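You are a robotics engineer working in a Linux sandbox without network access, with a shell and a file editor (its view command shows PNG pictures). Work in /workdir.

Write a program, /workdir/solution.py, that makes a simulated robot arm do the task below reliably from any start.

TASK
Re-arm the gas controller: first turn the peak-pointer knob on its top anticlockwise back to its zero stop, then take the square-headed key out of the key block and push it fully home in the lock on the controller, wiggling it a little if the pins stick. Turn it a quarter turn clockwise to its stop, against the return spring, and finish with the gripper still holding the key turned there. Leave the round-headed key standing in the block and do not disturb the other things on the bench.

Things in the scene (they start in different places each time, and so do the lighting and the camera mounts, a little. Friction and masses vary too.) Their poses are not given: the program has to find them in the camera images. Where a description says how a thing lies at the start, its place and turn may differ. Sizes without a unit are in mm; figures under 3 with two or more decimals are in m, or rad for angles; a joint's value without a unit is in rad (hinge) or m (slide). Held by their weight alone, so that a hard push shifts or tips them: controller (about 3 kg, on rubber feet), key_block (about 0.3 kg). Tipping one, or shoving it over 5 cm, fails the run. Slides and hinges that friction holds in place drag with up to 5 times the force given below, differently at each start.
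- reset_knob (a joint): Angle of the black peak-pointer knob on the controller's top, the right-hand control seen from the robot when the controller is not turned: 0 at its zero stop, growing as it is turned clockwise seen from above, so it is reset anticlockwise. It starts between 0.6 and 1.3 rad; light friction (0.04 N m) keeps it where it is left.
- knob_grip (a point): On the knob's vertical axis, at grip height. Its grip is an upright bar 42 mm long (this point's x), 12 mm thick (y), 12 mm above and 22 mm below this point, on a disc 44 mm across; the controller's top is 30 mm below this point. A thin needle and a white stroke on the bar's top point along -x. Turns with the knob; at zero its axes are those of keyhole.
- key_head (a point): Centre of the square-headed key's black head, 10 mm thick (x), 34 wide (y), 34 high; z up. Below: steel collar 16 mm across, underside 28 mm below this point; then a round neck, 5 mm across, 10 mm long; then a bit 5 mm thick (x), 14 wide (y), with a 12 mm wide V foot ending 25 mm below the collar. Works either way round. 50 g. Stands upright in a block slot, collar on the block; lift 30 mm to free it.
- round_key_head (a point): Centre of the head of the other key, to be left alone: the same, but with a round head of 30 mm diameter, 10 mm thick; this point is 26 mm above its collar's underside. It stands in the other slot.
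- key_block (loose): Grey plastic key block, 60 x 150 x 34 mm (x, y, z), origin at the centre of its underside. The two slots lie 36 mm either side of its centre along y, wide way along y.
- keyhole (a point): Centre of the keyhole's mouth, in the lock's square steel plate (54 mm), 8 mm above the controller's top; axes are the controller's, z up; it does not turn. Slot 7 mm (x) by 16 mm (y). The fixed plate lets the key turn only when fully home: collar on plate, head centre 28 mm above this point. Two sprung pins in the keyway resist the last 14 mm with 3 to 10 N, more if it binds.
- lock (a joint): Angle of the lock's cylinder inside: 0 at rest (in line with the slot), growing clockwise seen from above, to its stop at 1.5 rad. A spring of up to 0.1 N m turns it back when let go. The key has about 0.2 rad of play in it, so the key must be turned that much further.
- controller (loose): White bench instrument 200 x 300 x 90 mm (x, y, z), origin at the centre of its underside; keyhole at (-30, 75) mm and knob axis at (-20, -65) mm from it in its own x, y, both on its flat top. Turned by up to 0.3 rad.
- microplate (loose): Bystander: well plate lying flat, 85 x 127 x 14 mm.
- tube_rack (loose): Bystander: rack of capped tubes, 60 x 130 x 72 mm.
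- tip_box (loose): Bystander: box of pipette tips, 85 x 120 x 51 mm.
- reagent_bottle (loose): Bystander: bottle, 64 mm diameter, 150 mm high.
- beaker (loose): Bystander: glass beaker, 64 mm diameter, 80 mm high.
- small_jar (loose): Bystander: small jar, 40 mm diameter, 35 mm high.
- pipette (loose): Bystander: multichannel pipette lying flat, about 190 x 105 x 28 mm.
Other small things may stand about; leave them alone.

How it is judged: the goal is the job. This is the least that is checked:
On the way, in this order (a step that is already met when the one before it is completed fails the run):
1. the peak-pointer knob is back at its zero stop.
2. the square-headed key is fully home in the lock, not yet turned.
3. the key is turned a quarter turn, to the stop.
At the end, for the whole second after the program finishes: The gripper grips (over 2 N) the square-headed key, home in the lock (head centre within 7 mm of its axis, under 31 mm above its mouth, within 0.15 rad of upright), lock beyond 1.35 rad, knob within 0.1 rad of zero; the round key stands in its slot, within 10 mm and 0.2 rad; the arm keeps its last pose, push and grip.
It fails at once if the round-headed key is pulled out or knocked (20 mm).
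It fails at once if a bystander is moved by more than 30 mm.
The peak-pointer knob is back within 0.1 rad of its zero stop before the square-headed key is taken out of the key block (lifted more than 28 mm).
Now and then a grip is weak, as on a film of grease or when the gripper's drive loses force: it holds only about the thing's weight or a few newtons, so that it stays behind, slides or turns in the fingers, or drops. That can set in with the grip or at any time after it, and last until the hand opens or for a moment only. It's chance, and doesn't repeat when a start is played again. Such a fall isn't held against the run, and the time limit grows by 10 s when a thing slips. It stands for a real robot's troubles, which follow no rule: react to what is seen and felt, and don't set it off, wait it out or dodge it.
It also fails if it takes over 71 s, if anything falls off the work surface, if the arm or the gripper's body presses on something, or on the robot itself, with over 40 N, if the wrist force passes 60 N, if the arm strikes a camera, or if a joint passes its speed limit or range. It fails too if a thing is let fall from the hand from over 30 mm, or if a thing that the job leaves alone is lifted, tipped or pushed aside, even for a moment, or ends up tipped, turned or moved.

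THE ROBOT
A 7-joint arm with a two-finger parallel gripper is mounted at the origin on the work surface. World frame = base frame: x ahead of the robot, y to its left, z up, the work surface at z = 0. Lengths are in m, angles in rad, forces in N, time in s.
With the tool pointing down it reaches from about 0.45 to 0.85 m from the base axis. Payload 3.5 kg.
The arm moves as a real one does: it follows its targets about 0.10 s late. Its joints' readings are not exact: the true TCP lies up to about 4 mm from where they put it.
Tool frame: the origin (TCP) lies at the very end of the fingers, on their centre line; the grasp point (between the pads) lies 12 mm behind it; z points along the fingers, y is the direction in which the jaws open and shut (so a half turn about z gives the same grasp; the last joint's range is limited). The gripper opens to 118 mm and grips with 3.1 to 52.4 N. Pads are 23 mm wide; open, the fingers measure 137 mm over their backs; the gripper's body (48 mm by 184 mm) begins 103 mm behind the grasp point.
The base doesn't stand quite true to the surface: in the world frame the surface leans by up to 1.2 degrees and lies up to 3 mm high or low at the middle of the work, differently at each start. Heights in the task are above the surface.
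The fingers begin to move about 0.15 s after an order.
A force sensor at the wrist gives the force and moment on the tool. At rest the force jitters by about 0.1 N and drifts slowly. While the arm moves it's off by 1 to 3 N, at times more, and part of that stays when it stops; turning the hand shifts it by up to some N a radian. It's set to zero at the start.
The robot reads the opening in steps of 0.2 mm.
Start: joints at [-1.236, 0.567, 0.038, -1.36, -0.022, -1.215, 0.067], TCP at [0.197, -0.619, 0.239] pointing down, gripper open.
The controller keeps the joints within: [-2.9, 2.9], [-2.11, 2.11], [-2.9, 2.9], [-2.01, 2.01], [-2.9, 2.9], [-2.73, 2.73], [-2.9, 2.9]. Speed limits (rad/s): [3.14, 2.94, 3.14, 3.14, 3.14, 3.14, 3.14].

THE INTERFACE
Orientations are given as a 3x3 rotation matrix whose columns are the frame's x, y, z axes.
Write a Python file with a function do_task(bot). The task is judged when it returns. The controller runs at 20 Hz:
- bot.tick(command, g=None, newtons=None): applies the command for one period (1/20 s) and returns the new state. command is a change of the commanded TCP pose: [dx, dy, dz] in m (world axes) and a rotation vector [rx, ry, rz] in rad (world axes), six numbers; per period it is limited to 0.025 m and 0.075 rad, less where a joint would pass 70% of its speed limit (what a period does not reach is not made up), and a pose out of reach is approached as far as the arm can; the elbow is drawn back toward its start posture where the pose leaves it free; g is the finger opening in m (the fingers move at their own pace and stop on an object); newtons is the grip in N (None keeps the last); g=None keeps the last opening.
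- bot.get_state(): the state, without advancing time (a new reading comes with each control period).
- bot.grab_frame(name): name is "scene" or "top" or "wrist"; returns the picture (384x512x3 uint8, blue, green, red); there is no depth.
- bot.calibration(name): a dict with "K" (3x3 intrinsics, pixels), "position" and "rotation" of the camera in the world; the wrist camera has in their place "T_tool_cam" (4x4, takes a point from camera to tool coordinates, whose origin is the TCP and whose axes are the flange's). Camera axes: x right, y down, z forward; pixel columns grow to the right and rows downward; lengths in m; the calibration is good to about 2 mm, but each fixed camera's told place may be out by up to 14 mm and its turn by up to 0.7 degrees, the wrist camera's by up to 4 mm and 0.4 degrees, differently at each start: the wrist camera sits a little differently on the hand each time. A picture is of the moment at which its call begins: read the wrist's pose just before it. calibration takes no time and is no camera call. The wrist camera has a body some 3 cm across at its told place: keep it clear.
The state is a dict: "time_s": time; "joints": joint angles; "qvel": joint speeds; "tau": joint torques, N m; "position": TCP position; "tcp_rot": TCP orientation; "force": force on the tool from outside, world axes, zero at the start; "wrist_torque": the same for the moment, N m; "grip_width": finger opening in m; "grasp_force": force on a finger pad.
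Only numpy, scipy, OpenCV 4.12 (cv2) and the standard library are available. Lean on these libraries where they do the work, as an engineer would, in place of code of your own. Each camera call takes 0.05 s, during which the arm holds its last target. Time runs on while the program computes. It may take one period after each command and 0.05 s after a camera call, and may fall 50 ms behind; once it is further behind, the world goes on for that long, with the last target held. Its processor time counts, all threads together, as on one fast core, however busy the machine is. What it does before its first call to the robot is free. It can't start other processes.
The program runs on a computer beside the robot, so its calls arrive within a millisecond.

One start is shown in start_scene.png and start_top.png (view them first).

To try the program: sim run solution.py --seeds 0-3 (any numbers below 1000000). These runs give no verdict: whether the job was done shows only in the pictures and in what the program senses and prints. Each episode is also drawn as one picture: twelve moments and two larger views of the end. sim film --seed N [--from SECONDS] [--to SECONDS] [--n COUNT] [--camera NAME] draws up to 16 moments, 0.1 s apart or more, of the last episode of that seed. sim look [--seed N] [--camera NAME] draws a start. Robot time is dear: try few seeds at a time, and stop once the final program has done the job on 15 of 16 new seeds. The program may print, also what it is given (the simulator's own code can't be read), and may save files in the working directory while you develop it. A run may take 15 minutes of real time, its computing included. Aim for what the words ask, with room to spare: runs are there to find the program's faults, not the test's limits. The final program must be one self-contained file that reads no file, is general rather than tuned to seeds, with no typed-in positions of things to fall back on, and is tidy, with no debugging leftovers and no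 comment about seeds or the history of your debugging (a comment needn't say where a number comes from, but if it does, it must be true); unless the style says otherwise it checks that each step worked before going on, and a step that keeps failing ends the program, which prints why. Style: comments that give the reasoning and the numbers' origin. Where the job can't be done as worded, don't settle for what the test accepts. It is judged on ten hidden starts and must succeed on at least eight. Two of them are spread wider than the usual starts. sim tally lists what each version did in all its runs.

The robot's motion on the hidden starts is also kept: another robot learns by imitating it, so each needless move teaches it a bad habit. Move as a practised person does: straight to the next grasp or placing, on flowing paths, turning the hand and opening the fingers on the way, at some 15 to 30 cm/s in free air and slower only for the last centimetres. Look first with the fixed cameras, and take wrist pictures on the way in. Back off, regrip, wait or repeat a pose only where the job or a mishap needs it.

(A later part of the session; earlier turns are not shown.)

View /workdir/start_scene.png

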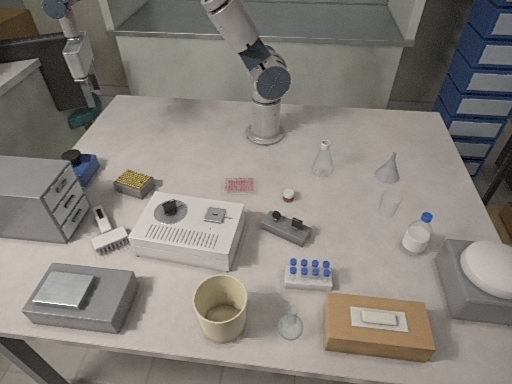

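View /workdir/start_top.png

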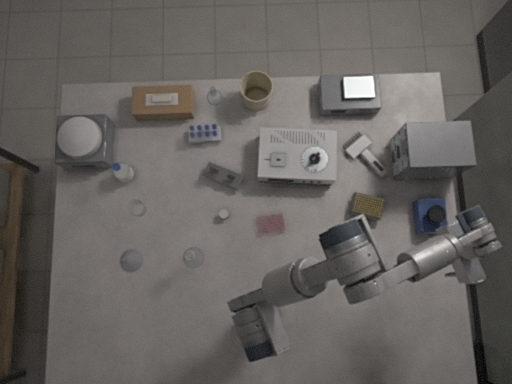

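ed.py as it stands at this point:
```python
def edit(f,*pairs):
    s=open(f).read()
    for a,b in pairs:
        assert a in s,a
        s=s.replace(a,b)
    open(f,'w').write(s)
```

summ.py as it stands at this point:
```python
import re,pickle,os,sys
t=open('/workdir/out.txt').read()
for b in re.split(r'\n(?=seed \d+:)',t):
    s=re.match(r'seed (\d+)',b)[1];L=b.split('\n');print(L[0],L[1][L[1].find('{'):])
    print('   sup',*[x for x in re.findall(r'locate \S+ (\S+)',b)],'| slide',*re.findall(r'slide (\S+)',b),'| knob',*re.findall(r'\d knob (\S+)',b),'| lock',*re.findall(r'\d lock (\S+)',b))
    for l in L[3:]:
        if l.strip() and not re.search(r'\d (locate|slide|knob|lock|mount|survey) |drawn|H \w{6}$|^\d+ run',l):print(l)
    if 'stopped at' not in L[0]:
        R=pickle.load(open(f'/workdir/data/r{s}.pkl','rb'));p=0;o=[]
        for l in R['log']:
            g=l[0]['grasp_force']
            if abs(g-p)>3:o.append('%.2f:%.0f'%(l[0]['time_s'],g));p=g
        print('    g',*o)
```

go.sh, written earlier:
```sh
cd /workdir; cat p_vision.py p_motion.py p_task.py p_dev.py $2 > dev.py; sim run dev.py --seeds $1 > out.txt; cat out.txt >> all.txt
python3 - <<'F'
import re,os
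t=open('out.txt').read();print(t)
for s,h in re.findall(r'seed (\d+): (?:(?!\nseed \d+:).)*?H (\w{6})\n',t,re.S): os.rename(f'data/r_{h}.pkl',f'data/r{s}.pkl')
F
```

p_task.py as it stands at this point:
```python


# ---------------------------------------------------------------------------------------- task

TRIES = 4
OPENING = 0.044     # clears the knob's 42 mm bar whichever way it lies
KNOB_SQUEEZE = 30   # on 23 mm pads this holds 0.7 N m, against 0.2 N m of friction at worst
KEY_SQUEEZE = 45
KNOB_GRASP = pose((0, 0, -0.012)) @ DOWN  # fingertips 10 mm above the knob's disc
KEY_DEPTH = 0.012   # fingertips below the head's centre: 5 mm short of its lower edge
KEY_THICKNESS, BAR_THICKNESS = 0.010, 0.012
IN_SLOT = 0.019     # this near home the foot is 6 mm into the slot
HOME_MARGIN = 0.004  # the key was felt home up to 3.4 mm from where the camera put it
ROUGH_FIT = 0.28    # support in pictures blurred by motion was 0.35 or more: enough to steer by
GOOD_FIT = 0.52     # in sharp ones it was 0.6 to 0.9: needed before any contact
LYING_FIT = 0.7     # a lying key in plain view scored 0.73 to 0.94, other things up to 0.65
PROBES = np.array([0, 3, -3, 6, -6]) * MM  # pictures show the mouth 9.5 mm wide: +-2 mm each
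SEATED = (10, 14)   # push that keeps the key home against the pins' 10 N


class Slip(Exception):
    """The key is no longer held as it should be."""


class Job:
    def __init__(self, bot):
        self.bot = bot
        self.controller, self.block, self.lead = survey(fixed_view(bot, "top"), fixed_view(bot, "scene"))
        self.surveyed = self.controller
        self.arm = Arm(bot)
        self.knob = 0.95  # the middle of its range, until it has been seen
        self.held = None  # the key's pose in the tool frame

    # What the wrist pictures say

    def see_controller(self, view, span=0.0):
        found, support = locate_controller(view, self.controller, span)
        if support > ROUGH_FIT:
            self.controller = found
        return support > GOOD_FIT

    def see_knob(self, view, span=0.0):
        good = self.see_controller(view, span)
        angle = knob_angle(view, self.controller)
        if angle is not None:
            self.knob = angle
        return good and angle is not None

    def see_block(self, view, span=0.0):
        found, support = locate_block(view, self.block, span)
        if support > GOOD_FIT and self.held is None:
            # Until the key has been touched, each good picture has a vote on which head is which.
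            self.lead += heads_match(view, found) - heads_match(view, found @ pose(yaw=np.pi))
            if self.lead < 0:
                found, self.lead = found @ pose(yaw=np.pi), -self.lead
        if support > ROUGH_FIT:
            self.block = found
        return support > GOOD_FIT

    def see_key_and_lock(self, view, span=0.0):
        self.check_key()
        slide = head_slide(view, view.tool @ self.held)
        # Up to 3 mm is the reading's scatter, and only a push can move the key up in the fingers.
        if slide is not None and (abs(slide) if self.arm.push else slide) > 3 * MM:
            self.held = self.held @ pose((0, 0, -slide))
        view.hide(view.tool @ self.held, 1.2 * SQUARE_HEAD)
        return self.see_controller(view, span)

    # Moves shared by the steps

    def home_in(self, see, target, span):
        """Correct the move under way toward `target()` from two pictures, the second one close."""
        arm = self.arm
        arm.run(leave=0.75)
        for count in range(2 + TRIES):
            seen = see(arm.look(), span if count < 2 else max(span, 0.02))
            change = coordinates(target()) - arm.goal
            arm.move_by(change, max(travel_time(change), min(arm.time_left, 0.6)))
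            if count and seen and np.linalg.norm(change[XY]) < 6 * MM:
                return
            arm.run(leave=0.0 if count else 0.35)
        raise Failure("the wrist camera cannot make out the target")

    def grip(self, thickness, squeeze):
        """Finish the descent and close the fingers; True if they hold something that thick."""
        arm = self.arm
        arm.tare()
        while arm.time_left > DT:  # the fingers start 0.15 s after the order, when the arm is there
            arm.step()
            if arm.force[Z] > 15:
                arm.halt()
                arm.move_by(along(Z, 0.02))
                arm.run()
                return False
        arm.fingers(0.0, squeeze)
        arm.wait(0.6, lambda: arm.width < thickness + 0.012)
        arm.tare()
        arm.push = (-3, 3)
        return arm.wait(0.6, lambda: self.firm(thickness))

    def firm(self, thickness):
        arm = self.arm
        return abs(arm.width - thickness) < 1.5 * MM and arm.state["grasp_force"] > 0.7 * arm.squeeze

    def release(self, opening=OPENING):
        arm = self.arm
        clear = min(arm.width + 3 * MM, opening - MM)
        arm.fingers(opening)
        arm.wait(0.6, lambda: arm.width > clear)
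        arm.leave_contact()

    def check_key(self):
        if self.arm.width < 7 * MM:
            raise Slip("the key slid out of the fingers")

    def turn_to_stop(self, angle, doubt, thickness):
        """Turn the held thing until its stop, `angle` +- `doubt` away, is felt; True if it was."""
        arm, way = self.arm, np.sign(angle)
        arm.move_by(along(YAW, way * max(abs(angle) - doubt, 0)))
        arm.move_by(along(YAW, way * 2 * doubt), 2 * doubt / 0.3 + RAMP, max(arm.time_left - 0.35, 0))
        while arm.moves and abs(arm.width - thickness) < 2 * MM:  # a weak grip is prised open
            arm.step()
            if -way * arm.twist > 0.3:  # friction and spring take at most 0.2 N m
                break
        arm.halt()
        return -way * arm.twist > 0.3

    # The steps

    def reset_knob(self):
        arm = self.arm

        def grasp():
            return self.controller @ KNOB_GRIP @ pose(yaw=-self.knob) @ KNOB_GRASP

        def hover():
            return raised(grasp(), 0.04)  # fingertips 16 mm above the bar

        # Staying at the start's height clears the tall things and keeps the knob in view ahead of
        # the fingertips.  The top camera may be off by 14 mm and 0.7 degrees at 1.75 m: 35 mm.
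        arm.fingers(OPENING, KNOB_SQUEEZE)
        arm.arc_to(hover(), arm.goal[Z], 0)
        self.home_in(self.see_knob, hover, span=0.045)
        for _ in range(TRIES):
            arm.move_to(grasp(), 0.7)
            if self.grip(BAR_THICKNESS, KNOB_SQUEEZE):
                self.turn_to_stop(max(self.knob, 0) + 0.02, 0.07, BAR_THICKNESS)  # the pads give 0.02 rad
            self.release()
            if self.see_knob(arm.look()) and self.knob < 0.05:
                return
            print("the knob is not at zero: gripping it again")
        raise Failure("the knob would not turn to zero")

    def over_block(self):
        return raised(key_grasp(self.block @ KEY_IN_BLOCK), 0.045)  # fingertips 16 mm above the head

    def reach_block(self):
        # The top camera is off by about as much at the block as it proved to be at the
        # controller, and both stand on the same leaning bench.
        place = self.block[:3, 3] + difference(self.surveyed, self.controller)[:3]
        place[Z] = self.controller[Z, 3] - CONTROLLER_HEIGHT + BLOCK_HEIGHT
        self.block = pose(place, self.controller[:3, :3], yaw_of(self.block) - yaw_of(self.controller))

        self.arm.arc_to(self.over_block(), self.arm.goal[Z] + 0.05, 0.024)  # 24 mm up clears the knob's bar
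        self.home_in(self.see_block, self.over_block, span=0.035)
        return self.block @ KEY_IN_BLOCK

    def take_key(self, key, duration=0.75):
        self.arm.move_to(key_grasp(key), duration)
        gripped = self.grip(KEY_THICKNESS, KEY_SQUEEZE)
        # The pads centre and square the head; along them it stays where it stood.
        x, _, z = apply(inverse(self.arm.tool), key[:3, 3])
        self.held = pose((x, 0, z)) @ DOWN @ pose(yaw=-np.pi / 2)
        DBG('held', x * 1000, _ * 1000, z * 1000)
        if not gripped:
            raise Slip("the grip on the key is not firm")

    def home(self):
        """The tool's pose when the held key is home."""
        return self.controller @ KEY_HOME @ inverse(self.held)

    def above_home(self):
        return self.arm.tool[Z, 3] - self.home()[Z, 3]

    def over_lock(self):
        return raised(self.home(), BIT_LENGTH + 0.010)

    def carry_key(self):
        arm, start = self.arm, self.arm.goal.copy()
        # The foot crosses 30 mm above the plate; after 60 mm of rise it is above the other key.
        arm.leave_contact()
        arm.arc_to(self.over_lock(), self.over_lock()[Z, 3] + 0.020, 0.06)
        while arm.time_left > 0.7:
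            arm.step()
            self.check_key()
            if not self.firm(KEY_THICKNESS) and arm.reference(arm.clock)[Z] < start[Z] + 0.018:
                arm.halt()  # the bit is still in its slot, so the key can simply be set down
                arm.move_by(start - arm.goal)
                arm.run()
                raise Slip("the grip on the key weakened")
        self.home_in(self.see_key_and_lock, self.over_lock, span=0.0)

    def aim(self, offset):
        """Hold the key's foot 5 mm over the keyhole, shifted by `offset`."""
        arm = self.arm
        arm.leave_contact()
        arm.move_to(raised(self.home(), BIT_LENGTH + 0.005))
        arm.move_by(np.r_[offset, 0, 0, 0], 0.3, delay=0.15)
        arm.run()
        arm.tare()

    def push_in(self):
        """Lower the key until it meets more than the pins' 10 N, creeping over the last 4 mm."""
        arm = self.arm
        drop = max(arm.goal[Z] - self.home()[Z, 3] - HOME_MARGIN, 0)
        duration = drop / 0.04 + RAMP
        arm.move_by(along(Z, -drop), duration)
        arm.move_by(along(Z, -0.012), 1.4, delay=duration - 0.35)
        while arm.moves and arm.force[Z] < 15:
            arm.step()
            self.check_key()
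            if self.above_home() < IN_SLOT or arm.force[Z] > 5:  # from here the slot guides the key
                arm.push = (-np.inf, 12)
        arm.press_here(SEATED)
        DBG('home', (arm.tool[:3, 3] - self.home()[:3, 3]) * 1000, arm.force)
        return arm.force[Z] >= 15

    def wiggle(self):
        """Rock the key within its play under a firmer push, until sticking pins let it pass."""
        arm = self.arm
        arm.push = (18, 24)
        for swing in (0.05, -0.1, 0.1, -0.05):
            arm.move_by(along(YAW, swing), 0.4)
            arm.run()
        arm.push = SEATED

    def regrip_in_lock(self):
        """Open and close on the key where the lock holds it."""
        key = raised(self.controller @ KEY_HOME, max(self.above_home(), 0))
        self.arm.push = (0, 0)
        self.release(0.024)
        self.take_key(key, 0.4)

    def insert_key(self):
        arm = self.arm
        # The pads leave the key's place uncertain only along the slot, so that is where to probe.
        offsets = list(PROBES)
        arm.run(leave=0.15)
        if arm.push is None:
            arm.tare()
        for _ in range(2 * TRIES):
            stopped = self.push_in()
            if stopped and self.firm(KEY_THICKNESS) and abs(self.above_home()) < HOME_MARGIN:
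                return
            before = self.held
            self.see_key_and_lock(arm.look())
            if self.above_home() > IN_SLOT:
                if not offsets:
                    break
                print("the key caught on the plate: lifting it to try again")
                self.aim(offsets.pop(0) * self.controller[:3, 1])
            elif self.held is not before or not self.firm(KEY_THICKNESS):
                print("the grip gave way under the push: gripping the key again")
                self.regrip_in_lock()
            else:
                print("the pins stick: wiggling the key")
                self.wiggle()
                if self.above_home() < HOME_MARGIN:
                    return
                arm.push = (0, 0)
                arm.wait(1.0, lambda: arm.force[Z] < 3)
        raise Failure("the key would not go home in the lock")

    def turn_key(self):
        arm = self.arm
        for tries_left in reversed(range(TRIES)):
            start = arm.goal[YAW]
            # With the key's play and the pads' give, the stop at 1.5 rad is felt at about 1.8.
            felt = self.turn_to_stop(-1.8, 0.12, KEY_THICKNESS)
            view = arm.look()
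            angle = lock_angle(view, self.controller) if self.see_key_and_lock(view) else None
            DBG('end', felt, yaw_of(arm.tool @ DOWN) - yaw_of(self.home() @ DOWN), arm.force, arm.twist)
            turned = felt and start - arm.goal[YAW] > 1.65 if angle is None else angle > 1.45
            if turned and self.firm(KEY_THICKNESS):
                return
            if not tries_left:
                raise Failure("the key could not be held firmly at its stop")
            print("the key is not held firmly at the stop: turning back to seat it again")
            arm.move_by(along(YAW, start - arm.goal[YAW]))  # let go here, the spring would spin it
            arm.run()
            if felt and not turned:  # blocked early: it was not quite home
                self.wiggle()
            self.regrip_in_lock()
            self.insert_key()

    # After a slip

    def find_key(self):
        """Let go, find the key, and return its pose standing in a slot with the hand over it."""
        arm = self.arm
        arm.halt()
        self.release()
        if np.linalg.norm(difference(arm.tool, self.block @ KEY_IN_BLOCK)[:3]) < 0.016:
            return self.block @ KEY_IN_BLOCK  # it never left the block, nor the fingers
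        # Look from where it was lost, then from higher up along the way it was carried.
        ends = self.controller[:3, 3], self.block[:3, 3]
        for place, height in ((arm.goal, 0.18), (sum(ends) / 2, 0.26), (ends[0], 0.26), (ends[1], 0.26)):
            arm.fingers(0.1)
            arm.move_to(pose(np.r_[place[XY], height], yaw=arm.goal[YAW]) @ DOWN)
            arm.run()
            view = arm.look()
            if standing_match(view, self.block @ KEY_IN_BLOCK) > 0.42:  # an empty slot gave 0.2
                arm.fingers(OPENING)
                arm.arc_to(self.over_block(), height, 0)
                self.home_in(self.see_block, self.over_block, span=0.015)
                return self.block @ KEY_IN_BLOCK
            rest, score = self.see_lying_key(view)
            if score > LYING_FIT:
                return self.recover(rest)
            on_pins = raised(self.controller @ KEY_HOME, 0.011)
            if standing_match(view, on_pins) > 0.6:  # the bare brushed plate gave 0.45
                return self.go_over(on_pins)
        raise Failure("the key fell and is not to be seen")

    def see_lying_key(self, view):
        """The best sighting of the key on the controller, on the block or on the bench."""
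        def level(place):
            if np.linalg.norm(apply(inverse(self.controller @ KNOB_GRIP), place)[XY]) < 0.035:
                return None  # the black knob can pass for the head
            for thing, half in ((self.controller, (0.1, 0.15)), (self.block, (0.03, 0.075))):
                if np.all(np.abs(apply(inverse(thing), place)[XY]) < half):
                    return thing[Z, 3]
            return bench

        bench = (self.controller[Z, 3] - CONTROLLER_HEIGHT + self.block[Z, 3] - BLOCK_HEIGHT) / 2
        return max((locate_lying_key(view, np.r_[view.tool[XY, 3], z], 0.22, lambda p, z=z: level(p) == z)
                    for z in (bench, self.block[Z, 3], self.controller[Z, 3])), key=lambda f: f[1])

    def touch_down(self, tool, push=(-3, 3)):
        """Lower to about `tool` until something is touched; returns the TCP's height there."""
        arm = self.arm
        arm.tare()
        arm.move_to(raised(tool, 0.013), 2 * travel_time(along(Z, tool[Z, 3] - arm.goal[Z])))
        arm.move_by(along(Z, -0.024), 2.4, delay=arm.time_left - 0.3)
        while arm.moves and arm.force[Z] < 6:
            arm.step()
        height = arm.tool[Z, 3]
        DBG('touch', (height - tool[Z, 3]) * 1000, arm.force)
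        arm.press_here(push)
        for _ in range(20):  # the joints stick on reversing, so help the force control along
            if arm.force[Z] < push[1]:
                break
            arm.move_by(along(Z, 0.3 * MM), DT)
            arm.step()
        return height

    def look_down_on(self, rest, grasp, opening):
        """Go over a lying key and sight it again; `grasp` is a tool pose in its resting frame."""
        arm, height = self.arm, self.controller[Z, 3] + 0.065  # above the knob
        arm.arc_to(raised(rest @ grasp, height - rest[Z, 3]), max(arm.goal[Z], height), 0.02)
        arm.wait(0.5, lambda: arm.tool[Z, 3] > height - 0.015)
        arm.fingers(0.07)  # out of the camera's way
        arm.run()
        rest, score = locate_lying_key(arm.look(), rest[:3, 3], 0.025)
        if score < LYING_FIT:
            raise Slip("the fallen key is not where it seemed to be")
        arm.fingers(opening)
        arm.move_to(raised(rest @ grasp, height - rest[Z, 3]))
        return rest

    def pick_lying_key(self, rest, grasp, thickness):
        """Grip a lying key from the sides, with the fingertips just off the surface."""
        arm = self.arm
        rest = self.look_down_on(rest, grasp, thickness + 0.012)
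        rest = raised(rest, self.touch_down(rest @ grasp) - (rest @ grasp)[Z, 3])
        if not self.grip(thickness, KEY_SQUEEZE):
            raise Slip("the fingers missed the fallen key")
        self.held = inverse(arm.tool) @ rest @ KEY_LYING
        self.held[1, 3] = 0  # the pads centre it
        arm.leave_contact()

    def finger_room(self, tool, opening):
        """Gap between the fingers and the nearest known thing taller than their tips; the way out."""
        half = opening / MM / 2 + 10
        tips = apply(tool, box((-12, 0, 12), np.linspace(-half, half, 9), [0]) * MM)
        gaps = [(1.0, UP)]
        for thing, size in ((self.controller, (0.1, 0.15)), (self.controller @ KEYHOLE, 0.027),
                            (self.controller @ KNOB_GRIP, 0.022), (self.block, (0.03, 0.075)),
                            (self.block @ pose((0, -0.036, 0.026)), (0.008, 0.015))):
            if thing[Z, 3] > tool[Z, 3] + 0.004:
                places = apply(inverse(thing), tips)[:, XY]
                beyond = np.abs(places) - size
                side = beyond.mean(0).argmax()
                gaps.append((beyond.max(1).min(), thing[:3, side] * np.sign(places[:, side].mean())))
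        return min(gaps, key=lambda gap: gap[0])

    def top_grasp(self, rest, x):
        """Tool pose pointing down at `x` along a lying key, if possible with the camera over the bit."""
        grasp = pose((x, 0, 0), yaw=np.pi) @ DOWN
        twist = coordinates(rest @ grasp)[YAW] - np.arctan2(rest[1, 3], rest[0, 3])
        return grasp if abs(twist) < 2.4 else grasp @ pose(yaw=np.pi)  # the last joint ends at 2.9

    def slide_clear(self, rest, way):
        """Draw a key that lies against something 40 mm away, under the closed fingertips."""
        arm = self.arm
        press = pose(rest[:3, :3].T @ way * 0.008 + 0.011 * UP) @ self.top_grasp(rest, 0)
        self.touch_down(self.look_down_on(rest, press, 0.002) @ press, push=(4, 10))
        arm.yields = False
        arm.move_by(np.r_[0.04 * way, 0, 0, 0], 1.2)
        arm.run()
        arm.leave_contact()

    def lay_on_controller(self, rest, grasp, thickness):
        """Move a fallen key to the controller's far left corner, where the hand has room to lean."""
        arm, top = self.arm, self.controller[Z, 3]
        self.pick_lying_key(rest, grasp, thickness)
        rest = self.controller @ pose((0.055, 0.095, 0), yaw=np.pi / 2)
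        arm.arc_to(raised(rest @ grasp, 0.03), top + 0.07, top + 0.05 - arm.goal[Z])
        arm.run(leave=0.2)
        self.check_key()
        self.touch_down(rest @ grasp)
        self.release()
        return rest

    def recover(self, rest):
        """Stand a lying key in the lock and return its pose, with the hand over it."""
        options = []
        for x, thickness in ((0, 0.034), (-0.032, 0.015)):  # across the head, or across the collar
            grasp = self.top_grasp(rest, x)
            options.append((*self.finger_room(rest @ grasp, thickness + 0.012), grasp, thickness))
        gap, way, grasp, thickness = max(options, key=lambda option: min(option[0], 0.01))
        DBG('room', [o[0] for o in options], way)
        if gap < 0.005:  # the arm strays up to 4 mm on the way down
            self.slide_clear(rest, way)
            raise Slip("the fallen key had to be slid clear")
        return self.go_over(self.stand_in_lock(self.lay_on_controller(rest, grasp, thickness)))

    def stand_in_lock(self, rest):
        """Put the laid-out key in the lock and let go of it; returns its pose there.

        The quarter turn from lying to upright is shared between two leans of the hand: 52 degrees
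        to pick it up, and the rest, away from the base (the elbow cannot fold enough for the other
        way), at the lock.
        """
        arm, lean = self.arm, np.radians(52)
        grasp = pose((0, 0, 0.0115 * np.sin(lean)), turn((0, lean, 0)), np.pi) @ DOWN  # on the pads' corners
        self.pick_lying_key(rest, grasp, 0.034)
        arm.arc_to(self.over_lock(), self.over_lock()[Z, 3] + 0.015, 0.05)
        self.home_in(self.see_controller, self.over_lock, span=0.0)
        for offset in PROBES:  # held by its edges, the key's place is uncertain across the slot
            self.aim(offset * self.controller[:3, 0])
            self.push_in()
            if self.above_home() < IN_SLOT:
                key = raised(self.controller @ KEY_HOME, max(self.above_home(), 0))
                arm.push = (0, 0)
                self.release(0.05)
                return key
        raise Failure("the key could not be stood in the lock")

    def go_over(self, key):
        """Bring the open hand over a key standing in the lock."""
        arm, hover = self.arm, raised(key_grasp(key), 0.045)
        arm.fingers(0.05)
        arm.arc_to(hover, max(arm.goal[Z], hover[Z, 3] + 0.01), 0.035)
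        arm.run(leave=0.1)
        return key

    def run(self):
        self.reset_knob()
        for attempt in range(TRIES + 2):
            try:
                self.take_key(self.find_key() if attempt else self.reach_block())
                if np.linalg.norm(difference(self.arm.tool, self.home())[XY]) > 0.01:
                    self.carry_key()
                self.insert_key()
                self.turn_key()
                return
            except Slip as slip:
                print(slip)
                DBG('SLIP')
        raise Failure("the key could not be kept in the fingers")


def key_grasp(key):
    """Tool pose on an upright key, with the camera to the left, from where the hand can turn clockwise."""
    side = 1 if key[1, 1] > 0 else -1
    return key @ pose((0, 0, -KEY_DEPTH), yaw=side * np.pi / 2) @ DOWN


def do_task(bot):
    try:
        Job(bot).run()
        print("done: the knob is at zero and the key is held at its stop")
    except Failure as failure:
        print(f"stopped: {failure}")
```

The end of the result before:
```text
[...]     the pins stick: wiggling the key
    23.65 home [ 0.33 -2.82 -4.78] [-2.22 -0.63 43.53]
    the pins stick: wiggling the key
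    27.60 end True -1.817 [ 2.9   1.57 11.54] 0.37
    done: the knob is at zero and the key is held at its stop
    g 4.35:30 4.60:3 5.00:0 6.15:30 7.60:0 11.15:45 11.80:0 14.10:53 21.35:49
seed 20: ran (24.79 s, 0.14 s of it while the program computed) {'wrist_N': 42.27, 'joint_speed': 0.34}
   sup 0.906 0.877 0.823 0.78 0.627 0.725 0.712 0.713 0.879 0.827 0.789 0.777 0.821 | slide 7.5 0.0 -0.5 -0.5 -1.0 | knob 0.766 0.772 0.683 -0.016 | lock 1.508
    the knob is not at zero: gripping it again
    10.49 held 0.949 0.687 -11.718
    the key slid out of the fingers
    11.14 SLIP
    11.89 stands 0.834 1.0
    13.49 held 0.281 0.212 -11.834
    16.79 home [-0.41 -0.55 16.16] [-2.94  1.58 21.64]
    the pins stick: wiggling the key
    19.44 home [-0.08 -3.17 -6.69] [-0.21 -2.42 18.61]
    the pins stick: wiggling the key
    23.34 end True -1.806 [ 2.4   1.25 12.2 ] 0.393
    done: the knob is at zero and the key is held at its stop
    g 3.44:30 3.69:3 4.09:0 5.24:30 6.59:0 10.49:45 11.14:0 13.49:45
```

```bash
cd /workdir; python3 - <<'E'
from ed import edit
edit('p_task.py',("IN_SLOT = 0.019     # this near home the foot is 6 mm into the slot","IN_SLOT = 0.014     # the pins' range; a key stopped farther out has caught on the plate"),
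("if self.above_home() < IN_SLOT or arm.force[Z] > 5:  # from here the slot guides the key","if self.above_home() < BIT_LENGTH - 0.006 or arm.force[Z] > 5:  # now the slot guides it"),
("max(arm.goal[Z] - self.home()[Z, 3] - HOME_MARGIN, 0)","max(min(arm.goal[Z], arm.tool[Z, 3]) - self.home()[Z, 3] - HOME_MARGIN, 0)"),
('''            else:
                print("the pins stick''','''            elif stopped and self.above_home() < HOME_MARGIN:
                return
            elif stopped:
                print("the pins stick'''),
('''            if self.grip(BAR_THICKNESS, KNOB_SQUEEZE):
                self.turn_to_stop(max(self.knob, 0) + 0.02, 0.07, BAR_THICKNESS)  # the pads give 0.02 rad
            self.release()
            if self.see_knob(arm.look()) and self.knob < 0.05:
''','''            # The pads give about 0.02 rad, and the reading of the stroke is good to about 0.05.
            if (self.grip(BAR_THICKNESS, KNOB_SQUEEZE)
                    and self.turn_to_stop(max(self.knob, 0) + 0.02, 0.07, BAR_THICKNESS)):
                self.knob = yaw_of(self.controller) - coordinates(arm.tool)[YAW]
            self.release()
            self.see_knob(arm.look())  # what is seen after letting go overrules what was felt
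            if self.knob < 0.05:
'''))
E
cat > build.sh <<'E'
cd /workdir; cat p_vision.py p_motion.py p_task.py | grep -v -E '^\s*(DBG|LOG)\(' > solution.py; python3 -c "import solution"; awk 'length>105{print FILENAME": "FNR": "length}' solution.py
E
bash build.sh; bash go.sh 19 x_f.py >/dev/null; python3 summ.py; sed -n '/-- motion/,$p' solution.py | head -420
```

```bash
cd /workdir; sed -n '/-- motion/,$p' solution.py | tail -n +421; wc -l solution.py
```

```text
solution.py: 378: 106
solution.py: 841: 108
solution.py: 1012: 106
solution.py: 1120: 109
solution.py: 1158: 107
seed 19: ran (25.49 s, 0.19 s of it while the program computed) {'wrist_N': 50.69, 'joint_speed': 0.34}
   sup 0.473 0.745 0.877 0.824 0.386 0.694 0.722 0.729 0.728 0.546 0.769 0.795 0.768 0.764 0.813 | slide 1.0 1.0 1.0 1.0 0.5 1.0 | knob 0.996 0.858 0.783 -0.009 | lock 1.512
    the knob is not at zero: gripping it again
    11.49 held -0.707 2.553 -12.343
    the key slid out of the fingers
    12.14 SLIP
    12.84 stands 0.768 1.0
    14.44 held -0.183 0.902 -11.679
    17.19 home [ 0.62 -0.86 18.81] [-3.16 -4.96 31.41]
    the key caught on the plate: lifting it to try again
    18.44 home [ 1.14 -0.56 17.68] [-4.92 -1.94 39.58]
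    the key caught on the plate: lifting it to try again
    19.64 home [ 2.07  2.8  19.55] [-4.83  0.96 47.85]
    the key caught on the plate: lifting it to try again
    21.79 home [ 0.32 -2.92 -3.22] [-1.47  0.71 15.46]
    24.04 end True -1.815 [ 2.32  3.04 11.03] 0.379
    done: the knob is at zero and the key is held at its stop
    g 4.29:30 4.54:3 4.94:0 6.09:30 7.54:0 11.49:45 12.14:0 14.44:45
# -------------------------------------------------------------------------------------- motion

DT = 0.05
SPEED = 0.28      # cruising speed in free air
TURN_RATE = 1.25  # leaves room for corrections under the limit of 0.075 rad a period
RAMP = 0.45       # time to reach cruising speed
LAG = 0.10        # how late the arm follows
FRICTION_ERROR = np.repeat([0.003, 0.01], 3)  # what joint friction leaves, from logged moves
DOWN = pose(rotation=np.diag([1.0, -1.0, -1.0]))
XY, Z, LEAN, YAW = slice(0, 2), 2, slice(3, 5), 5


def coordinates(tool):
    """A tool pose as (x, y, z, lean about x, lean about y, yaw), in which moves can be added."""
    axis = np.cross(UP, -tool[:3, 2])
    sine = np.linalg.norm(axis)
    lean = axis * np.arctan2(sine, -tool[2, 2]) / max(sine, 1e-12)
    yaw = yaw_of(pose(rotation=turn(-lean)) @ tool @ DOWN)
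    ahead = np.arctan2(tool[1, 3], tool[0, 3])  # the last joint's range is centred on this yaw
    return np.r_[tool[:3, 3], lean[:2], ahead + (yaw - ahead + np.pi) % (2 * np.pi) - np.pi]


def tool_pose(c):
    return pose(c[:3], turn(np.r_[c[LEAN], 0]), c[YAW]) @ DOWN


def along(index, amount):
    change = np.zeros(6)
    change[index] = amount
    return change


def progress(time, duration):
    """Share of a move done at `time`: a steady cruise between two raised-cosine ramps."""
    time, ramp = np.clip(time, 0, duration), min(RAMP, duration / 2)
    if time > duration / 2:
        return 1 - progress(duration - time, duration)
    if time > ramp:
        return (time - ramp / 2) / (duration - ramp)
    return (time - ramp / np.pi * np.sin(np.pi * time / ramp)) / 2 / (duration - ramp)


def travel_time(change):
    cruise = max(np.linalg.norm(change[:3]) / SPEED, np.linalg.norm(change[3:]) / TURN_RATE)
    return cruise + RAMP if cruise > RAMP else max(2 * np.sqrt(cruise * RAMP), 0.25)


class Arm:
    """Drives the tool along a sum of overlapping smooth moves.

    Moves add up, so corners are rounded, and a correction from a picture blends into the move
    under way with no stop.
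    """

    def __init__(self, bot):
        self.bot = bot
        self.state = bot.get_state()
        calibration = bot.calibration("wrist")
        self.intrinsics = calibration["K"]
        self.mount = calibrate_mount(bot.grab_frame("wrist"), calibration, self.width)
        self.commanded = self.tool
        self.goal = coordinates(self.tool)  # where all the moves under way will end
        self.moves = []                     # (start time, duration, change)
        self.clock = 0.0
        self.recent = [self.goal] * (round(LAG / DT) + 1)  # the references of the last LAG seconds
        self.trim, self.make_up = np.zeros(6), np.zeros(6)
        self.push = None                    # in contact: the least and most to press down with
        self.yields = True                  # in contact: whether to give way sideways
        self.opening = self.squeeze = None
        self.tare()

    @property
    def tool(self):
        return pose(self.state["position"], self.state["tcp_rot"])

    @property
    def width(self):
        return self.state["grip_width"]

    @property
    def force(self):
        return self.state["force"] - self.zero["force"]

    @property
    def twist(self):
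        return self.state["wrist_torque"][2] - self.zero["wrist_torque"][2]

    @property
    def time_left(self):
        return max([start + duration - self.clock for start, duration, _ in self.moves] + [0])

    def tare(self):
        self.zero = self.state

    def reference(self, time):
        return self.goal - sum(change * (1 - progress(time - start, duration))
                               for start, duration, change in self.moves)

    def move_by(self, change, duration=None, delay=0.0):
        self.moves.append((self.clock + delay, duration or travel_time(change), change))
        self.goal = self.goal + change

    def move_to(self, tool, duration=None):
        self.move_by(coordinates(tool) - self.goal, duration)

    def arc_to(self, tool, height, rise_first):
        """Rise to `height`, cross, and sink to `tool`; cross only after a rise of `rise_first`."""
        target = coordinates(tool)
        up, down = along(Z, height - self.goal[Z]), along(Z, target[Z] - height)
        across = target - self.goal - up - down
        start = 0.0
        while progress(start, travel_time(up)) * up[Z] < min(rise_first, up[Z]):
            start += DT
        self.move_by(up)
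        self.move_by(across, delay=start)
        self.move_by(down, max(travel_time(down), 0.8), max(start + travel_time(across) - RAMP, start))

    def halt(self):
        self.goal, self.moves = self.reference(self.clock), []

    def press_here(self, push):
        """Stop on what was just met.  The target has run ahead; draw it back to 0.5 mm deep."""
        self.halt()
        self.goal[Z] = max(self.goal[Z], self.tool[Z, 3] - 0.5 * MM - self.trim[Z])
        self.push = push

    def leave_contact(self):
        """Go back to position control from where the contact has led the arm."""
        if self.push is not None:
            self.goal, self.trim = self.goal + self.trim, np.zeros(6)
        self.push, self.yields = None, True

    def fingers(self, opening, squeeze=None):
        self.opening, self.squeeze = opening, squeeze

    def advance_clock(self):
        self.clock += DT
        self.moves = [move for move in self.moves if move[0] + move[1] > self.clock - LAG]
        self.recent = self.recent[1:] + [self.reference(self.clock)]

    def step(self, lead=0.0):
        """One control period."""
        if self.push is None:
            # Joint friction leaves the tool 2 to 3 mm off its target; integrate that away.  At
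            # speed the error says more about the lag than about friction, so the trim fades.
            late = self.recent[0]
            speed = np.linalg.norm((self.recent[-1] - late)[:3] * (1, 1, 0.4)) / LAG
            slow = 1 / (1 + (speed / 0.025) ** 2)
            error = late - coordinates(self.tool)
            if np.linalg.norm(self.state["force"]) < 10:  # never wind up against an obstacle
                trim = self.trim + 0.15 * (slow * np.clip(error, -0.003, 0.003) - (1 - slow) * self.trim)
                self.trim = np.clip(trim, -FRICTION_ERROR, FRICTION_ERROR)
                # Larger errors are commands cut short by a joint limit: make them up for good.
                lost = error - np.clip(error, -2.5 * FRICTION_ERROR, 2.5 * FRICTION_ERROR)
                self.make_up += 0.15 * lost + trim - self.trim
        else:
            # Give way to forces beyond those allowed (sideways, the sensor's error).  In contact
            # the arm measured 12 N/mm, so 0.02 mm/N removes a quarter of the excess each period.
            excess = self.force - np.clip(self.force, (-2, -2, self.push[0]), (2, 2, self.push[1]))
            self.trim[:3] += np.clip(0.02 * excess, -0.6, 0.6) * MM * (self.yields, self.yields, 1)
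        self.advance_clock()
        target = self.reference(self.clock + lead) + self.trim + self.make_up
        change = difference(self.commanded, tool_pose(target))
        change /= max(1, np.linalg.norm(change[:3]) / 0.0245, np.linalg.norm(change[3:]) / 0.074)
        self.commanded = displaced(self.commanded, change)
        self.state = self.bot.tick(change, self.opening, self.squeeze)

    def run(self, leave=0.0):
        """Follow the moves until only `leave` seconds of them are left."""
        while self.time_left > leave + 1e-6:
            self.step()

    def wait(self, longest, until=lambda: False):
        for _ in range(round(longest / DT)):
            if until():
                break
            self.step()
        return until()

    def look(self):
        """A wrist picture.  The call holds the target for a period, so aim half a period ahead."""
        self.step(lead=DT / 2)
        self.state = self.bot.get_state()
        view = View(self.bot.grab_frame("wrist"), self.intrinsics, self.tool @ self.mount)
        for solid in hand_solids(self.width):
            view.hide(self.tool, solid)
        view.tool = self.tool
        self.advance_clock()
        self.state = self.bot.get_state()
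        return view


def fixed_view(bot, name):
    told = bot.calibration(name)
    return View(bot.grab_frame(name), told["K"], pose(told["position"], np.array(told["rotation"])))


# ---------------------------------------------------------------------------------------- task

TRIES = 4
OPENING = 0.044     # clears the knob's 42 mm bar whichever way it lies
KNOB_SQUEEZE = 30   # on 23 mm pads this holds 0.7 N m, against 0.2 N m of friction at worst
KEY_SQUEEZE = 45
KNOB_GRASP = pose((0, 0, -0.012)) @ DOWN  # fingertips 10 mm above the knob's disc
KEY_DEPTH = 0.012   # fingertips below the head's centre: 5 mm short of its lower edge
KEY_THICKNESS, BAR_THICKNESS = 0.010, 0.012
IN_SLOT = 0.014     # the pins' range; a key stopped farther out has caught on the plate
HOME_MARGIN = 0.004  # the key was felt home up to 3.4 mm from where the camera put it
ROUGH_FIT = 0.28    # support in pictures blurred by motion was 0.35 or more: enough to steer by
GOOD_FIT = 0.52     # in sharp ones it was 0.6 to 0.9: needed before any contact
LYING_FIT = 0.7     # a lying key in plain view scored 0.73 to 0.94, other things up to 0.65
PROBES = np.array([0, 3, -3, 6, -6]) * MM  # pictures show the mouth 9.5 mm wide: +-2 mm each
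SEATED = (10, 14)   # push that keeps the key home against the pins' 10 N


class Slip(Exception):
    """The key is no longer held as it should be."""


class Job:
    def __init__(self, bot):
        self.bot = bot
        self.controller, self.block, self.lead = survey(fixed_view(bot, "top"), fixed_view(bot, "scene"))
        self.surveyed = self.controller
        self.arm = Arm(bot)
        self.knob = 0.95  # the middle of its range, until it has been seen
        self.held = None  # the key's pose in the tool frame

    # What the wrist pictures say

    def see_controller(self, view, span=0.0):
        found, support = locate_controller(view, self.controller, span)
        if support > ROUGH_FIT:
            self.controller = found
        return support > GOOD_FIT

    def see_knob(self, view, span=0.0):
        good = self.see_controller(view, span)
        angle = knob_angle(view, self.controller)
        if angle is not None:
            self.knob = angle
        return good and angle is not None

    def see_block(self, view, span=0.0):
        found, support = locate_block(view, self.block, span)
        if support > GOOD_FIT and self.held is None:
            # Until the key has been touched, each good picture has a vote on which head is which.
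            self.lead += heads_match(view, found) - heads_match(view, found @ pose(yaw=np.pi))
            if self.lead < 0:
                found, self.lead = found @ pose(yaw=np.pi), -self.lead
        if support > ROUGH_FIT:
            self.block = found
        return support > GOOD_FIT

    def see_key_and_lock(self, view, span=0.0):
        self.check_key()
        slide = head_slide(view, view.tool @ self.held)
        # Up to 3 mm is the reading's scatter, and only a push can move the key up in the fingers.
        if slide is not None and (abs(slide) if self.arm.push else slide) > 3 * MM:
            self.held = self.held @ pose((0, 0, -slide))
        view.hide(view.tool @ self.held, 1.2 * SQUARE_HEAD)
        return self.see_controller(view, span)

    # Moves shared by the steps

    def home_in(self, see, target, span):
        """Correct the move under way toward `target()` from two pictures, the second one close."""
        arm = self.arm
        arm.run(leave=0.75)
        for count in range(2 + TRIES):
            seen = see(arm.look(), span if count < 2 else max(span, 0.02))
            change = coordinates(target()) - arm.goal
            arm.move_by(change, max(travel_time(change), min(arm.time_left, 0.6)))
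            if count and seen and np.linalg.norm(change[XY]) < 6 * MM:
                return
            arm.run(leave=0.0 if count else 0.35)
        raise Failure("the wrist camera cannot make out the target")

    def grip(self, thickness, squeeze):
        """Finish the descent and close the fingers; True if they hold something that thick."""
        arm = self.arm
        arm.tare()
        while arm.time_left > DT:  # the fingers start 0.15 s after the order, when the arm is there
            arm.step()
            if arm.force[Z] > 15:
                arm.halt()
                arm.move_by(along(Z, 0.02))
                arm.run()
                return False
        arm.fingers(0.0, squeeze)
        arm.wait(0.6, lambda: arm.width < thickness + 0.012)
        arm.tare()
        arm.push = (-3, 3)
        return arm.wait(0.6, lambda: self.firm(thickness))

    def firm(self, thickness):
        arm = self.arm
        return abs(arm.width - thickness) < 1.5 * MM and arm.state["grasp_force"] > 0.7 * arm.squeeze

    def release(self, opening=OPENING):
        arm = self.arm
        clear = min(arm.width + 3 * MM, opening - MM)
        arm.fingers(opening)
        arm.wait(0.6, lambda: arm.width > clear)
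        arm.leave_contact()

    def check_key(self):
        if self.arm.width < 7 * MM:
            raise Slip("the key slid out of the fingers")

    def turn_to_stop(self, angle, doubt, thickness):
        """Turn the held thing until its stop, `angle` +- `doubt` away, is felt; True if it was."""
        arm, way = self.arm, np.sign(angle)
        arm.move_by(along(YAW, way * max(abs(angle) - doubt, 0)))
        arm.move_by(along(YAW, way * 2 * doubt), 2 * doubt / 0.3 + RAMP, max(arm.time_left - 0.35, 0))
        while arm.moves and abs(arm.width - thickness) < 2 * MM:  # a weak grip is prised open
            arm.step()
            if -way * arm.twist > 0.3:  # friction and spring take at most 0.2 N m
                break
        arm.halt()
        return -way * arm.twist > 0.3

    # The steps

    def reset_knob(self):
        arm = self.arm

        def grasp():
            return self.controller @ KNOB_GRIP @ pose(yaw=-self.knob) @ KNOB_GRASP

        def hover():
            return raised(grasp(), 0.04)  # fingertips 16 mm above the bar

        # Staying at the start's height clears the tall things and keeps the knob in view ahead of
        # the fingertips.  The top camera may be off by 14 mm and 0.7 degrees at 1.75 m: 35 mm.
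        arm.fingers(OPENING, KNOB_SQUEEZE)
        arm.arc_to(hover(), arm.goal[Z], 0)
        self.home_in(self.see_knob, hover, span=0.045)
        for _ in range(TRIES):
            arm.move_to(grasp(), 0.7)
            # The pads give about 0.02 rad, and the reading of the stroke is good to about 0.05.
            if (self.grip(BAR_THICKNESS, KNOB_SQUEEZE)
                    and self.turn_to_stop(max(self.knob, 0) + 0.02, 0.07, BAR_THICKNESS)):
                self.knob = yaw_of(self.controller) - coordinates(arm.tool)[YAW]
            self.release()
            self.see_knob(arm.look())  # what is seen after letting go overrules what was felt
            if self.knob < 0.05:
                return
            print("the knob is not at zero: gripping it again")
        raise Failure("the knob would not turn to zero")

    def over_block(self):
        return raised(key_grasp(self.block @ KEY_IN_BLOCK), 0.045)  # fingertips 16 mm above the head

    def reach_block(self):
        # The top camera is off by about as much at the block as it proved to be at the
        # controller, and both stand on the same leaning bench.
        place = self.block[:3, 3] + difference(self.surveyed, self.controller)[:3]
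        place[Z] = self.controller[Z, 3] - CONTROLLER_HEIGHT + BLOCK_HEIGHT
        self.block = pose(place, self.controller[:3, :3], yaw_of(self.block) - yaw_of(self.controller))

        self.arm.arc_to(self.over_block(), self.arm.goal[Z] + 0.05, 0.024)  # 24 mm up clears the knob's bar
        self.home_in(self.see_block, self.over_block, span=0.035)
        return self.block @ KEY_IN_BLOCK

    def take_key(self, key, duration=0.75):
        self.arm.move_to(key_grasp(key), duration)
        gripped = self.grip(KEY_THICKNESS, KEY_SQUEEZE)
        # The pads centre and square the head; along them it stays where it stood.
        x, _, z = apply(inverse(self.arm.tool), key[:3, 3])
        self.held = pose((x, 0, z)) @ DOWN @ pose(yaw=-np.pi / 2)
        if not gripped:
            raise Slip("the grip on the key is not firm")

    def home(self):
        """The tool's pose when the held key is home."""
        return self.controller @ KEY_HOME @ inverse(self.held)

    def above_home(self):
        return self.arm.tool[Z, 3] - self.home()[Z, 3]

    def over_lock(self):
        return raised(self.home(), BIT_LENGTH + 0.010)

    def carry_key(self):
        arm, start = self.arm, self.arm.goal.copy()
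        # The foot crosses 30 mm above the plate; after 60 mm of rise it is above the other key.
        arm.leave_contact()
        arm.arc_to(self.over_lock(), self.over_lock()[Z, 3] + 0.020, 0.06)
        while arm.time_left > 0.7:
            arm.step()
            self.check_key()
            if not self.firm(KEY_THICKNESS) and arm.reference(arm.clock)[Z] < start[Z] + 0.018:
                arm.halt()  # the bit is still in its slot, so the key can simply be set down
                arm.move_by(start - arm.goal)
                arm.run()
                raise Slip("the grip on the key weakened")
        self.home_in(self.see_key_and_lock, self.over_lock, span=0.0)

    def aim(self, offset):
        """Hold the key's foot 5 mm over the keyhole, shifted by `offset`."""
        arm = self.arm
        arm.leave_contact()
        arm.move_to(raised(self.home(), BIT_LENGTH + 0.005))
        arm.move_by(np.r_[offset, 0, 0, 0], 0.3, delay=0.15)
        arm.run()
        arm.tare()

    def push_in(self):
        """Lower the key until it meets more than the pins' 10 N, creeping over the last 4 mm."""
        arm = self.arm
        drop = max(min(arm.goal[Z], arm.tool[Z, 3]) - self.home()[Z, 3] - HOME_MARGIN, 0)
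        duration = drop / 0.04 + RAMP
        arm.move_by(along(Z, -drop), duration)
        arm.move_by(along(Z, -0.012), 1.4, delay=duration - 0.35)
        while arm.moves and arm.force[Z] < 15:
            arm.step()
            self.check_key()
            if self.above_home() < BIT_LENGTH - 0.006 or arm.force[Z] > 5:  # now the slot guides it
                arm.push = (-np.inf, 12)
```

```text
        arm.press_here(SEATED)
        return arm.force[Z] >= 15

    def wiggle(self):
        """Rock the key within its play under a firmer push, until sticking pins let it pass."""
        arm = self.arm
        arm.push = (18, 24)
        for swing in (0.05, -0.1, 0.1, -0.05):
            arm.move_by(along(YAW, swing), 0.4)
            arm.run()
        arm.push = SEATED

    def regrip_in_lock(self):
        """Open and close on the key where the lock holds it."""
        key = raised(self.controller @ KEY_HOME, max(self.above_home(), 0))
        self.arm.push = (0, 0)
        self.release(0.024)
        self.take_key(key, 0.4)

    def insert_key(self):
        arm = self.arm
        # The pads leave the key's place uncertain only along the slot, so that is where to probe.
        offsets = list(PROBES)
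        arm.run(leave=0.15)
        if arm.push is None:
            arm.tare()
        for _ in range(2 * TRIES):
            stopped = self.push_in()
            if stopped and self.firm(KEY_THICKNESS) and abs(self.above_home()) < HOME_MARGIN:
                return
            before = self.held
            self.see_key_and_lock(arm.look())
            if self.above_home() > IN_SLOT:
                if not offsets:
                    break
                print("the key caught on the plate: lifting it to try again")
                self.aim(offsets.pop(0) * self.controller[:3, 1])
            elif self.held is not before or not self.firm(KEY_THICKNESS):
                print("the grip gave way under the push: gripping the key again")
                self.regrip_in_lock()
            elif stopped and self.above_home() < HOME_MARGIN:
                return
            elif stopped:
                print("the pins stick: wiggling the key")
                self.wiggle()
                if self.above_home() < HOME_MARGIN:
                    return
                arm.push = (0, 0)
                arm.wait(1.0, lambda: arm.force[Z] < 3)
        raise Failure("the key would not go home in the lock")

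    def turn_key(self):
        arm = self.arm
        for tries_left in reversed(range(TRIES)):
            start = arm.goal[YAW]
            # With the key's play and the pads' give, the stop at 1.5 rad is felt at about 1.8.
            felt = self.turn_to_stop(-1.8, 0.12, KEY_THICKNESS)
            view = arm.look()
            angle = lock_angle(view, self.controller) if self.see_key_and_lock(view) else None
            turned = felt and start - arm.goal[YAW] > 1.65 if angle is None else angle > 1.45
            if turned and self.firm(KEY_THICKNESS):
                return
            if not tries_left:
                raise Failure("the key could not be held firmly at its stop")
            print("the key is not held firmly at the stop: turning back to seat it again")
            arm.move_by(along(YAW, start - arm.goal[YAW]))  # let go here, the spring would spin it
            arm.run()
            if felt and not turned:  # blocked early: it was not quite home
                self.wiggle()
            self.regrip_in_lock()
            self.insert_key()

    # After a slip

    def find_key(self):
        """Let go, find the key, and return its pose standing in a slot with the hand over it."""
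        arm = self.arm
        arm.halt()
        self.release()
        if np.linalg.norm(difference(arm.tool, self.block @ KEY_IN_BLOCK)[:3]) < 0.016:
            return self.block @ KEY_IN_BLOCK  # it never left the block, nor the fingers
        # Look from where it was lost, then from higher up along the way it was carried.
        ends = self.controller[:3, 3], self.block[:3, 3]
        for place, height in ((arm.goal, 0.18), (sum(ends) / 2, 0.26), (ends[0], 0.26), (ends[1], 0.26)):
            arm.fingers(0.1)
            arm.move_to(pose(np.r_[place[XY], height], yaw=arm.goal[YAW]) @ DOWN)
            arm.run()
            view = arm.look()
            if standing_match(view, self.block @ KEY_IN_BLOCK) > 0.42:  # an empty slot gave 0.2
                arm.fingers(OPENING)
                arm.arc_to(self.over_block(), height, 0)
                self.home_in(self.see_block, self.over_block, span=0.015)
                return self.block @ KEY_IN_BLOCK
            rest, score = self.see_lying_key(view)
            if score > LYING_FIT:
                return self.recover(rest)
            on_pins = raised(self.controller @ KEY_HOME, 0.011)
            if standing_match(view, on_pins) > 0.6:  # the bare brushed plate gave 0.45
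                return self.go_over(on_pins)
        raise Failure("the key fell and is not to be seen")

    def see_lying_key(self, view):
        """The best sighting of the key on the controller, on the block or on the bench."""
        def level(place):
            if np.linalg.norm(apply(inverse(self.controller @ KNOB_GRIP), place)[XY]) < 0.035:
                return None  # the black knob can pass for the head
            for thing, half in ((self.controller, (0.1, 0.15)), (self.block, (0.03, 0.075))):
                if np.all(np.abs(apply(inverse(thing), place)[XY]) < half):
                    return thing[Z, 3]
            return bench

        bench = (self.controller[Z, 3] - CONTROLLER_HEIGHT + self.block[Z, 3] - BLOCK_HEIGHT) / 2
        return max((locate_lying_key(view, np.r_[view.tool[XY, 3], z], 0.22, lambda p, z=z: level(p) == z)
                    for z in (bench, self.block[Z, 3], self.controller[Z, 3])), key=lambda f: f[1])

    def touch_down(self, tool, push=(-3, 3)):
        """Lower to about `tool` until something is touched; returns the TCP's height there."""
        arm = self.arm
        arm.tare()
        arm.move_to(raised(tool, 0.013), 2 * travel_time(along(Z, tool[Z, 3] - arm.goal[Z])))
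        arm.move_by(along(Z, -0.024), 2.4, delay=arm.time_left - 0.3)
        while arm.moves and arm.force[Z] < 6:
            arm.step()
        height = arm.tool[Z, 3]
        arm.press_here(push)
        for _ in range(20):  # the joints stick on reversing, so help the force control along
            if arm.force[Z] < push[1]:
                break
            arm.move_by(along(Z, 0.3 * MM), DT)
            arm.step()
        return height

    def look_down_on(self, rest, grasp, opening):
        """Go over a lying key and sight it again; `grasp` is a tool pose in its resting frame."""
        arm, height = self.arm, self.controller[Z, 3] + 0.065  # above the knob
        arm.arc_to(raised(rest @ grasp, height - rest[Z, 3]), max(arm.goal[Z], height), 0.02)
        arm.wait(0.5, lambda: arm.tool[Z, 3] > height - 0.015)
        arm.fingers(0.07)  # out of the camera's way
        arm.run()
        rest, score = locate_lying_key(arm.look(), rest[:3, 3], 0.025)
        if score < LYING_FIT:
            raise Slip("the fallen key is not where it seemed to be")
        arm.fingers(opening)
        arm.move_to(raised(rest @ grasp, height - rest[Z, 3]))
        return rest

    def pick_lying_key(self, rest, grasp, thickness):
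        """Grip a lying key from the sides, with the fingertips just off the surface."""
        arm = self.arm
        rest = self.look_down_on(rest, grasp, thickness + 0.012)
        rest = raised(rest, self.touch_down(rest @ grasp) - (rest @ grasp)[Z, 3])
        if not self.grip(thickness, KEY_SQUEEZE):
            raise Slip("the fingers missed the fallen key")
        self.held = inverse(arm.tool) @ rest @ KEY_LYING
        self.held[1, 3] = 0  # the pads centre it
        arm.leave_contact()

    def finger_room(self, tool, opening):
        """Gap between the fingers and the nearest known thing taller than their tips; the way out."""
        half = opening / MM / 2 + 10
        tips = apply(tool, box((-12, 0, 12), np.linspace(-half, half, 9), [0]) * MM)
        gaps = [(1.0, UP)]
        for thing, size in ((self.controller, (0.1, 0.15)), (self.controller @ KEYHOLE, 0.027),
                            (self.controller @ KNOB_GRIP, 0.022), (self.block, (0.03, 0.075)),
                            (self.block @ pose((0, -0.036, 0.026)), (0.008, 0.015))):
            if thing[Z, 3] > tool[Z, 3] + 0.004:
                places = apply(inverse(thing), tips)[:, XY]
                beyond = np.abs(places) - size
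                side = beyond.mean(0).argmax()
                gaps.append((beyond.max(1).min(), thing[:3, side] * np.sign(places[:, side].mean())))
        return min(gaps, key=lambda gap: gap[0])

    def top_grasp(self, rest, x):
        """Tool pose pointing down at `x` along a lying key, if possible with the camera over the bit."""
        grasp = pose((x, 0, 0), yaw=np.pi) @ DOWN
        twist = coordinates(rest @ grasp)[YAW] - np.arctan2(rest[1, 3], rest[0, 3])
        return grasp if abs(twist) < 2.4 else grasp @ pose(yaw=np.pi)  # the last joint ends at 2.9

    def slide_clear(self, rest, way):
        """Draw a key that lies against something 40 mm away, under the closed fingertips."""
        arm = self.arm
        press = pose(rest[:3, :3].T @ way * 0.008 + 0.011 * UP) @ self.top_grasp(rest, 0)
        self.touch_down(self.look_down_on(rest, press, 0.002) @ press, push=(4, 10))
        arm.yields = False
        arm.move_by(np.r_[0.04 * way, 0, 0, 0], 1.2)
        arm.run()
        arm.leave_contact()

    def lay_on_controller(self, rest, grasp, thickness):
        """Move a fallen key to the controller's far left corner, where the hand has room to lean."""
        arm, top = self.arm, self.controller[Z, 3]
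        self.pick_lying_key(rest, grasp, thickness)
        rest = self.controller @ pose((0.055, 0.095, 0), yaw=np.pi / 2)
        arm.arc_to(raised(rest @ grasp, 0.03), top + 0.07, top + 0.05 - arm.goal[Z])
        arm.run(leave=0.2)
        self.check_key()
        self.touch_down(rest @ grasp)
        self.release()
        return rest

    def recover(self, rest):
        """Stand a lying key in the lock and return its pose, with the hand over it."""
        options = []
        for x, thickness in ((0, 0.034), (-0.032, 0.015)):  # across the head, or across the collar
            grasp = self.top_grasp(rest, x)
            options.append((*self.finger_room(rest @ grasp, thickness + 0.012), grasp, thickness))
        gap, way, grasp, thickness = max(options, key=lambda option: min(option[0], 0.01))
        if gap < 0.005:  # the arm strays up to 4 mm on the way down
            self.slide_clear(rest, way)
            raise Slip("the fallen key had to be slid clear")
        return self.go_over(self.stand_in_lock(self.lay_on_controller(rest, grasp, thickness)))

    def stand_in_lock(self, rest):
        """Put the laid-out key in the lock and let go of it; returns its pose there.

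        The quarter turn from lying to upright is shared between two leans of the hand: 52 degrees
        to pick it up, and the rest, away from the base (the elbow cannot fold enough for the other
        way), at the lock.
        """
        arm, lean = self.arm, np.radians(52)
        grasp = pose((0, 0, 0.0115 * np.sin(lean)), turn((0, lean, 0)), np.pi) @ DOWN  # on the pads' corners
        self.pick_lying_key(rest, grasp, 0.034)
        arm.arc_to(self.over_lock(), self.over_lock()[Z, 3] + 0.015, 0.05)
        self.home_in(self.see_controller, self.over_lock, span=0.0)
        for offset in PROBES:  # held by its edges, the key's place is uncertain across the slot
            self.aim(offset * self.controller[:3, 0])
            self.push_in()
            if self.above_home() < IN_SLOT:
                key = raised(self.controller @ KEY_HOME, max(self.above_home(), 0))
                arm.push = (0, 0)
                self.release(0.05)
                return key
        raise Failure("the key could not be stood in the lock")

    def go_over(self, key):
        """Bring the open hand over a key standing in the lock."""
        arm, hover = self.arm, raised(key_grasp(key), 0.045)
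        arm.fingers(0.05)
        arm.arc_to(hover, max(arm.goal[Z], hover[Z, 3] + 0.01), 0.035)
        arm.run(leave=0.1)
        return key

    def run(self):
        self.reset_knob()
        for attempt in range(TRIES + 2):
            try:
                self.take_key(self.find_key() if attempt else self.reach_block())
                if np.linalg.norm(difference(self.arm.tool, self.home())[XY]) > 0.01:
                    self.carry_key()
                self.insert_key()
                self.turn_key()
                return
            except Slip as slip:
                print(slip)
        raise Failure("the key could not be kept in the fingers")


def key_grasp(key):
    """Tool pose on an upright key, with the camera to the left, from where the hand can turn clockwise."""
    side = 1 if key[1, 1] > 0 else -1
    return key @ pose((0, 0, -KEY_DEPTH), yaw=side * np.pi / 2) @ DOWN


def do_task(bot):
    try:
        Job(bot).run()
        print("done: the knob is at zero and the key is held at its stop")
    except Failure as failure:
        print(f"stopped: {failure}")
1168 solution.py
```

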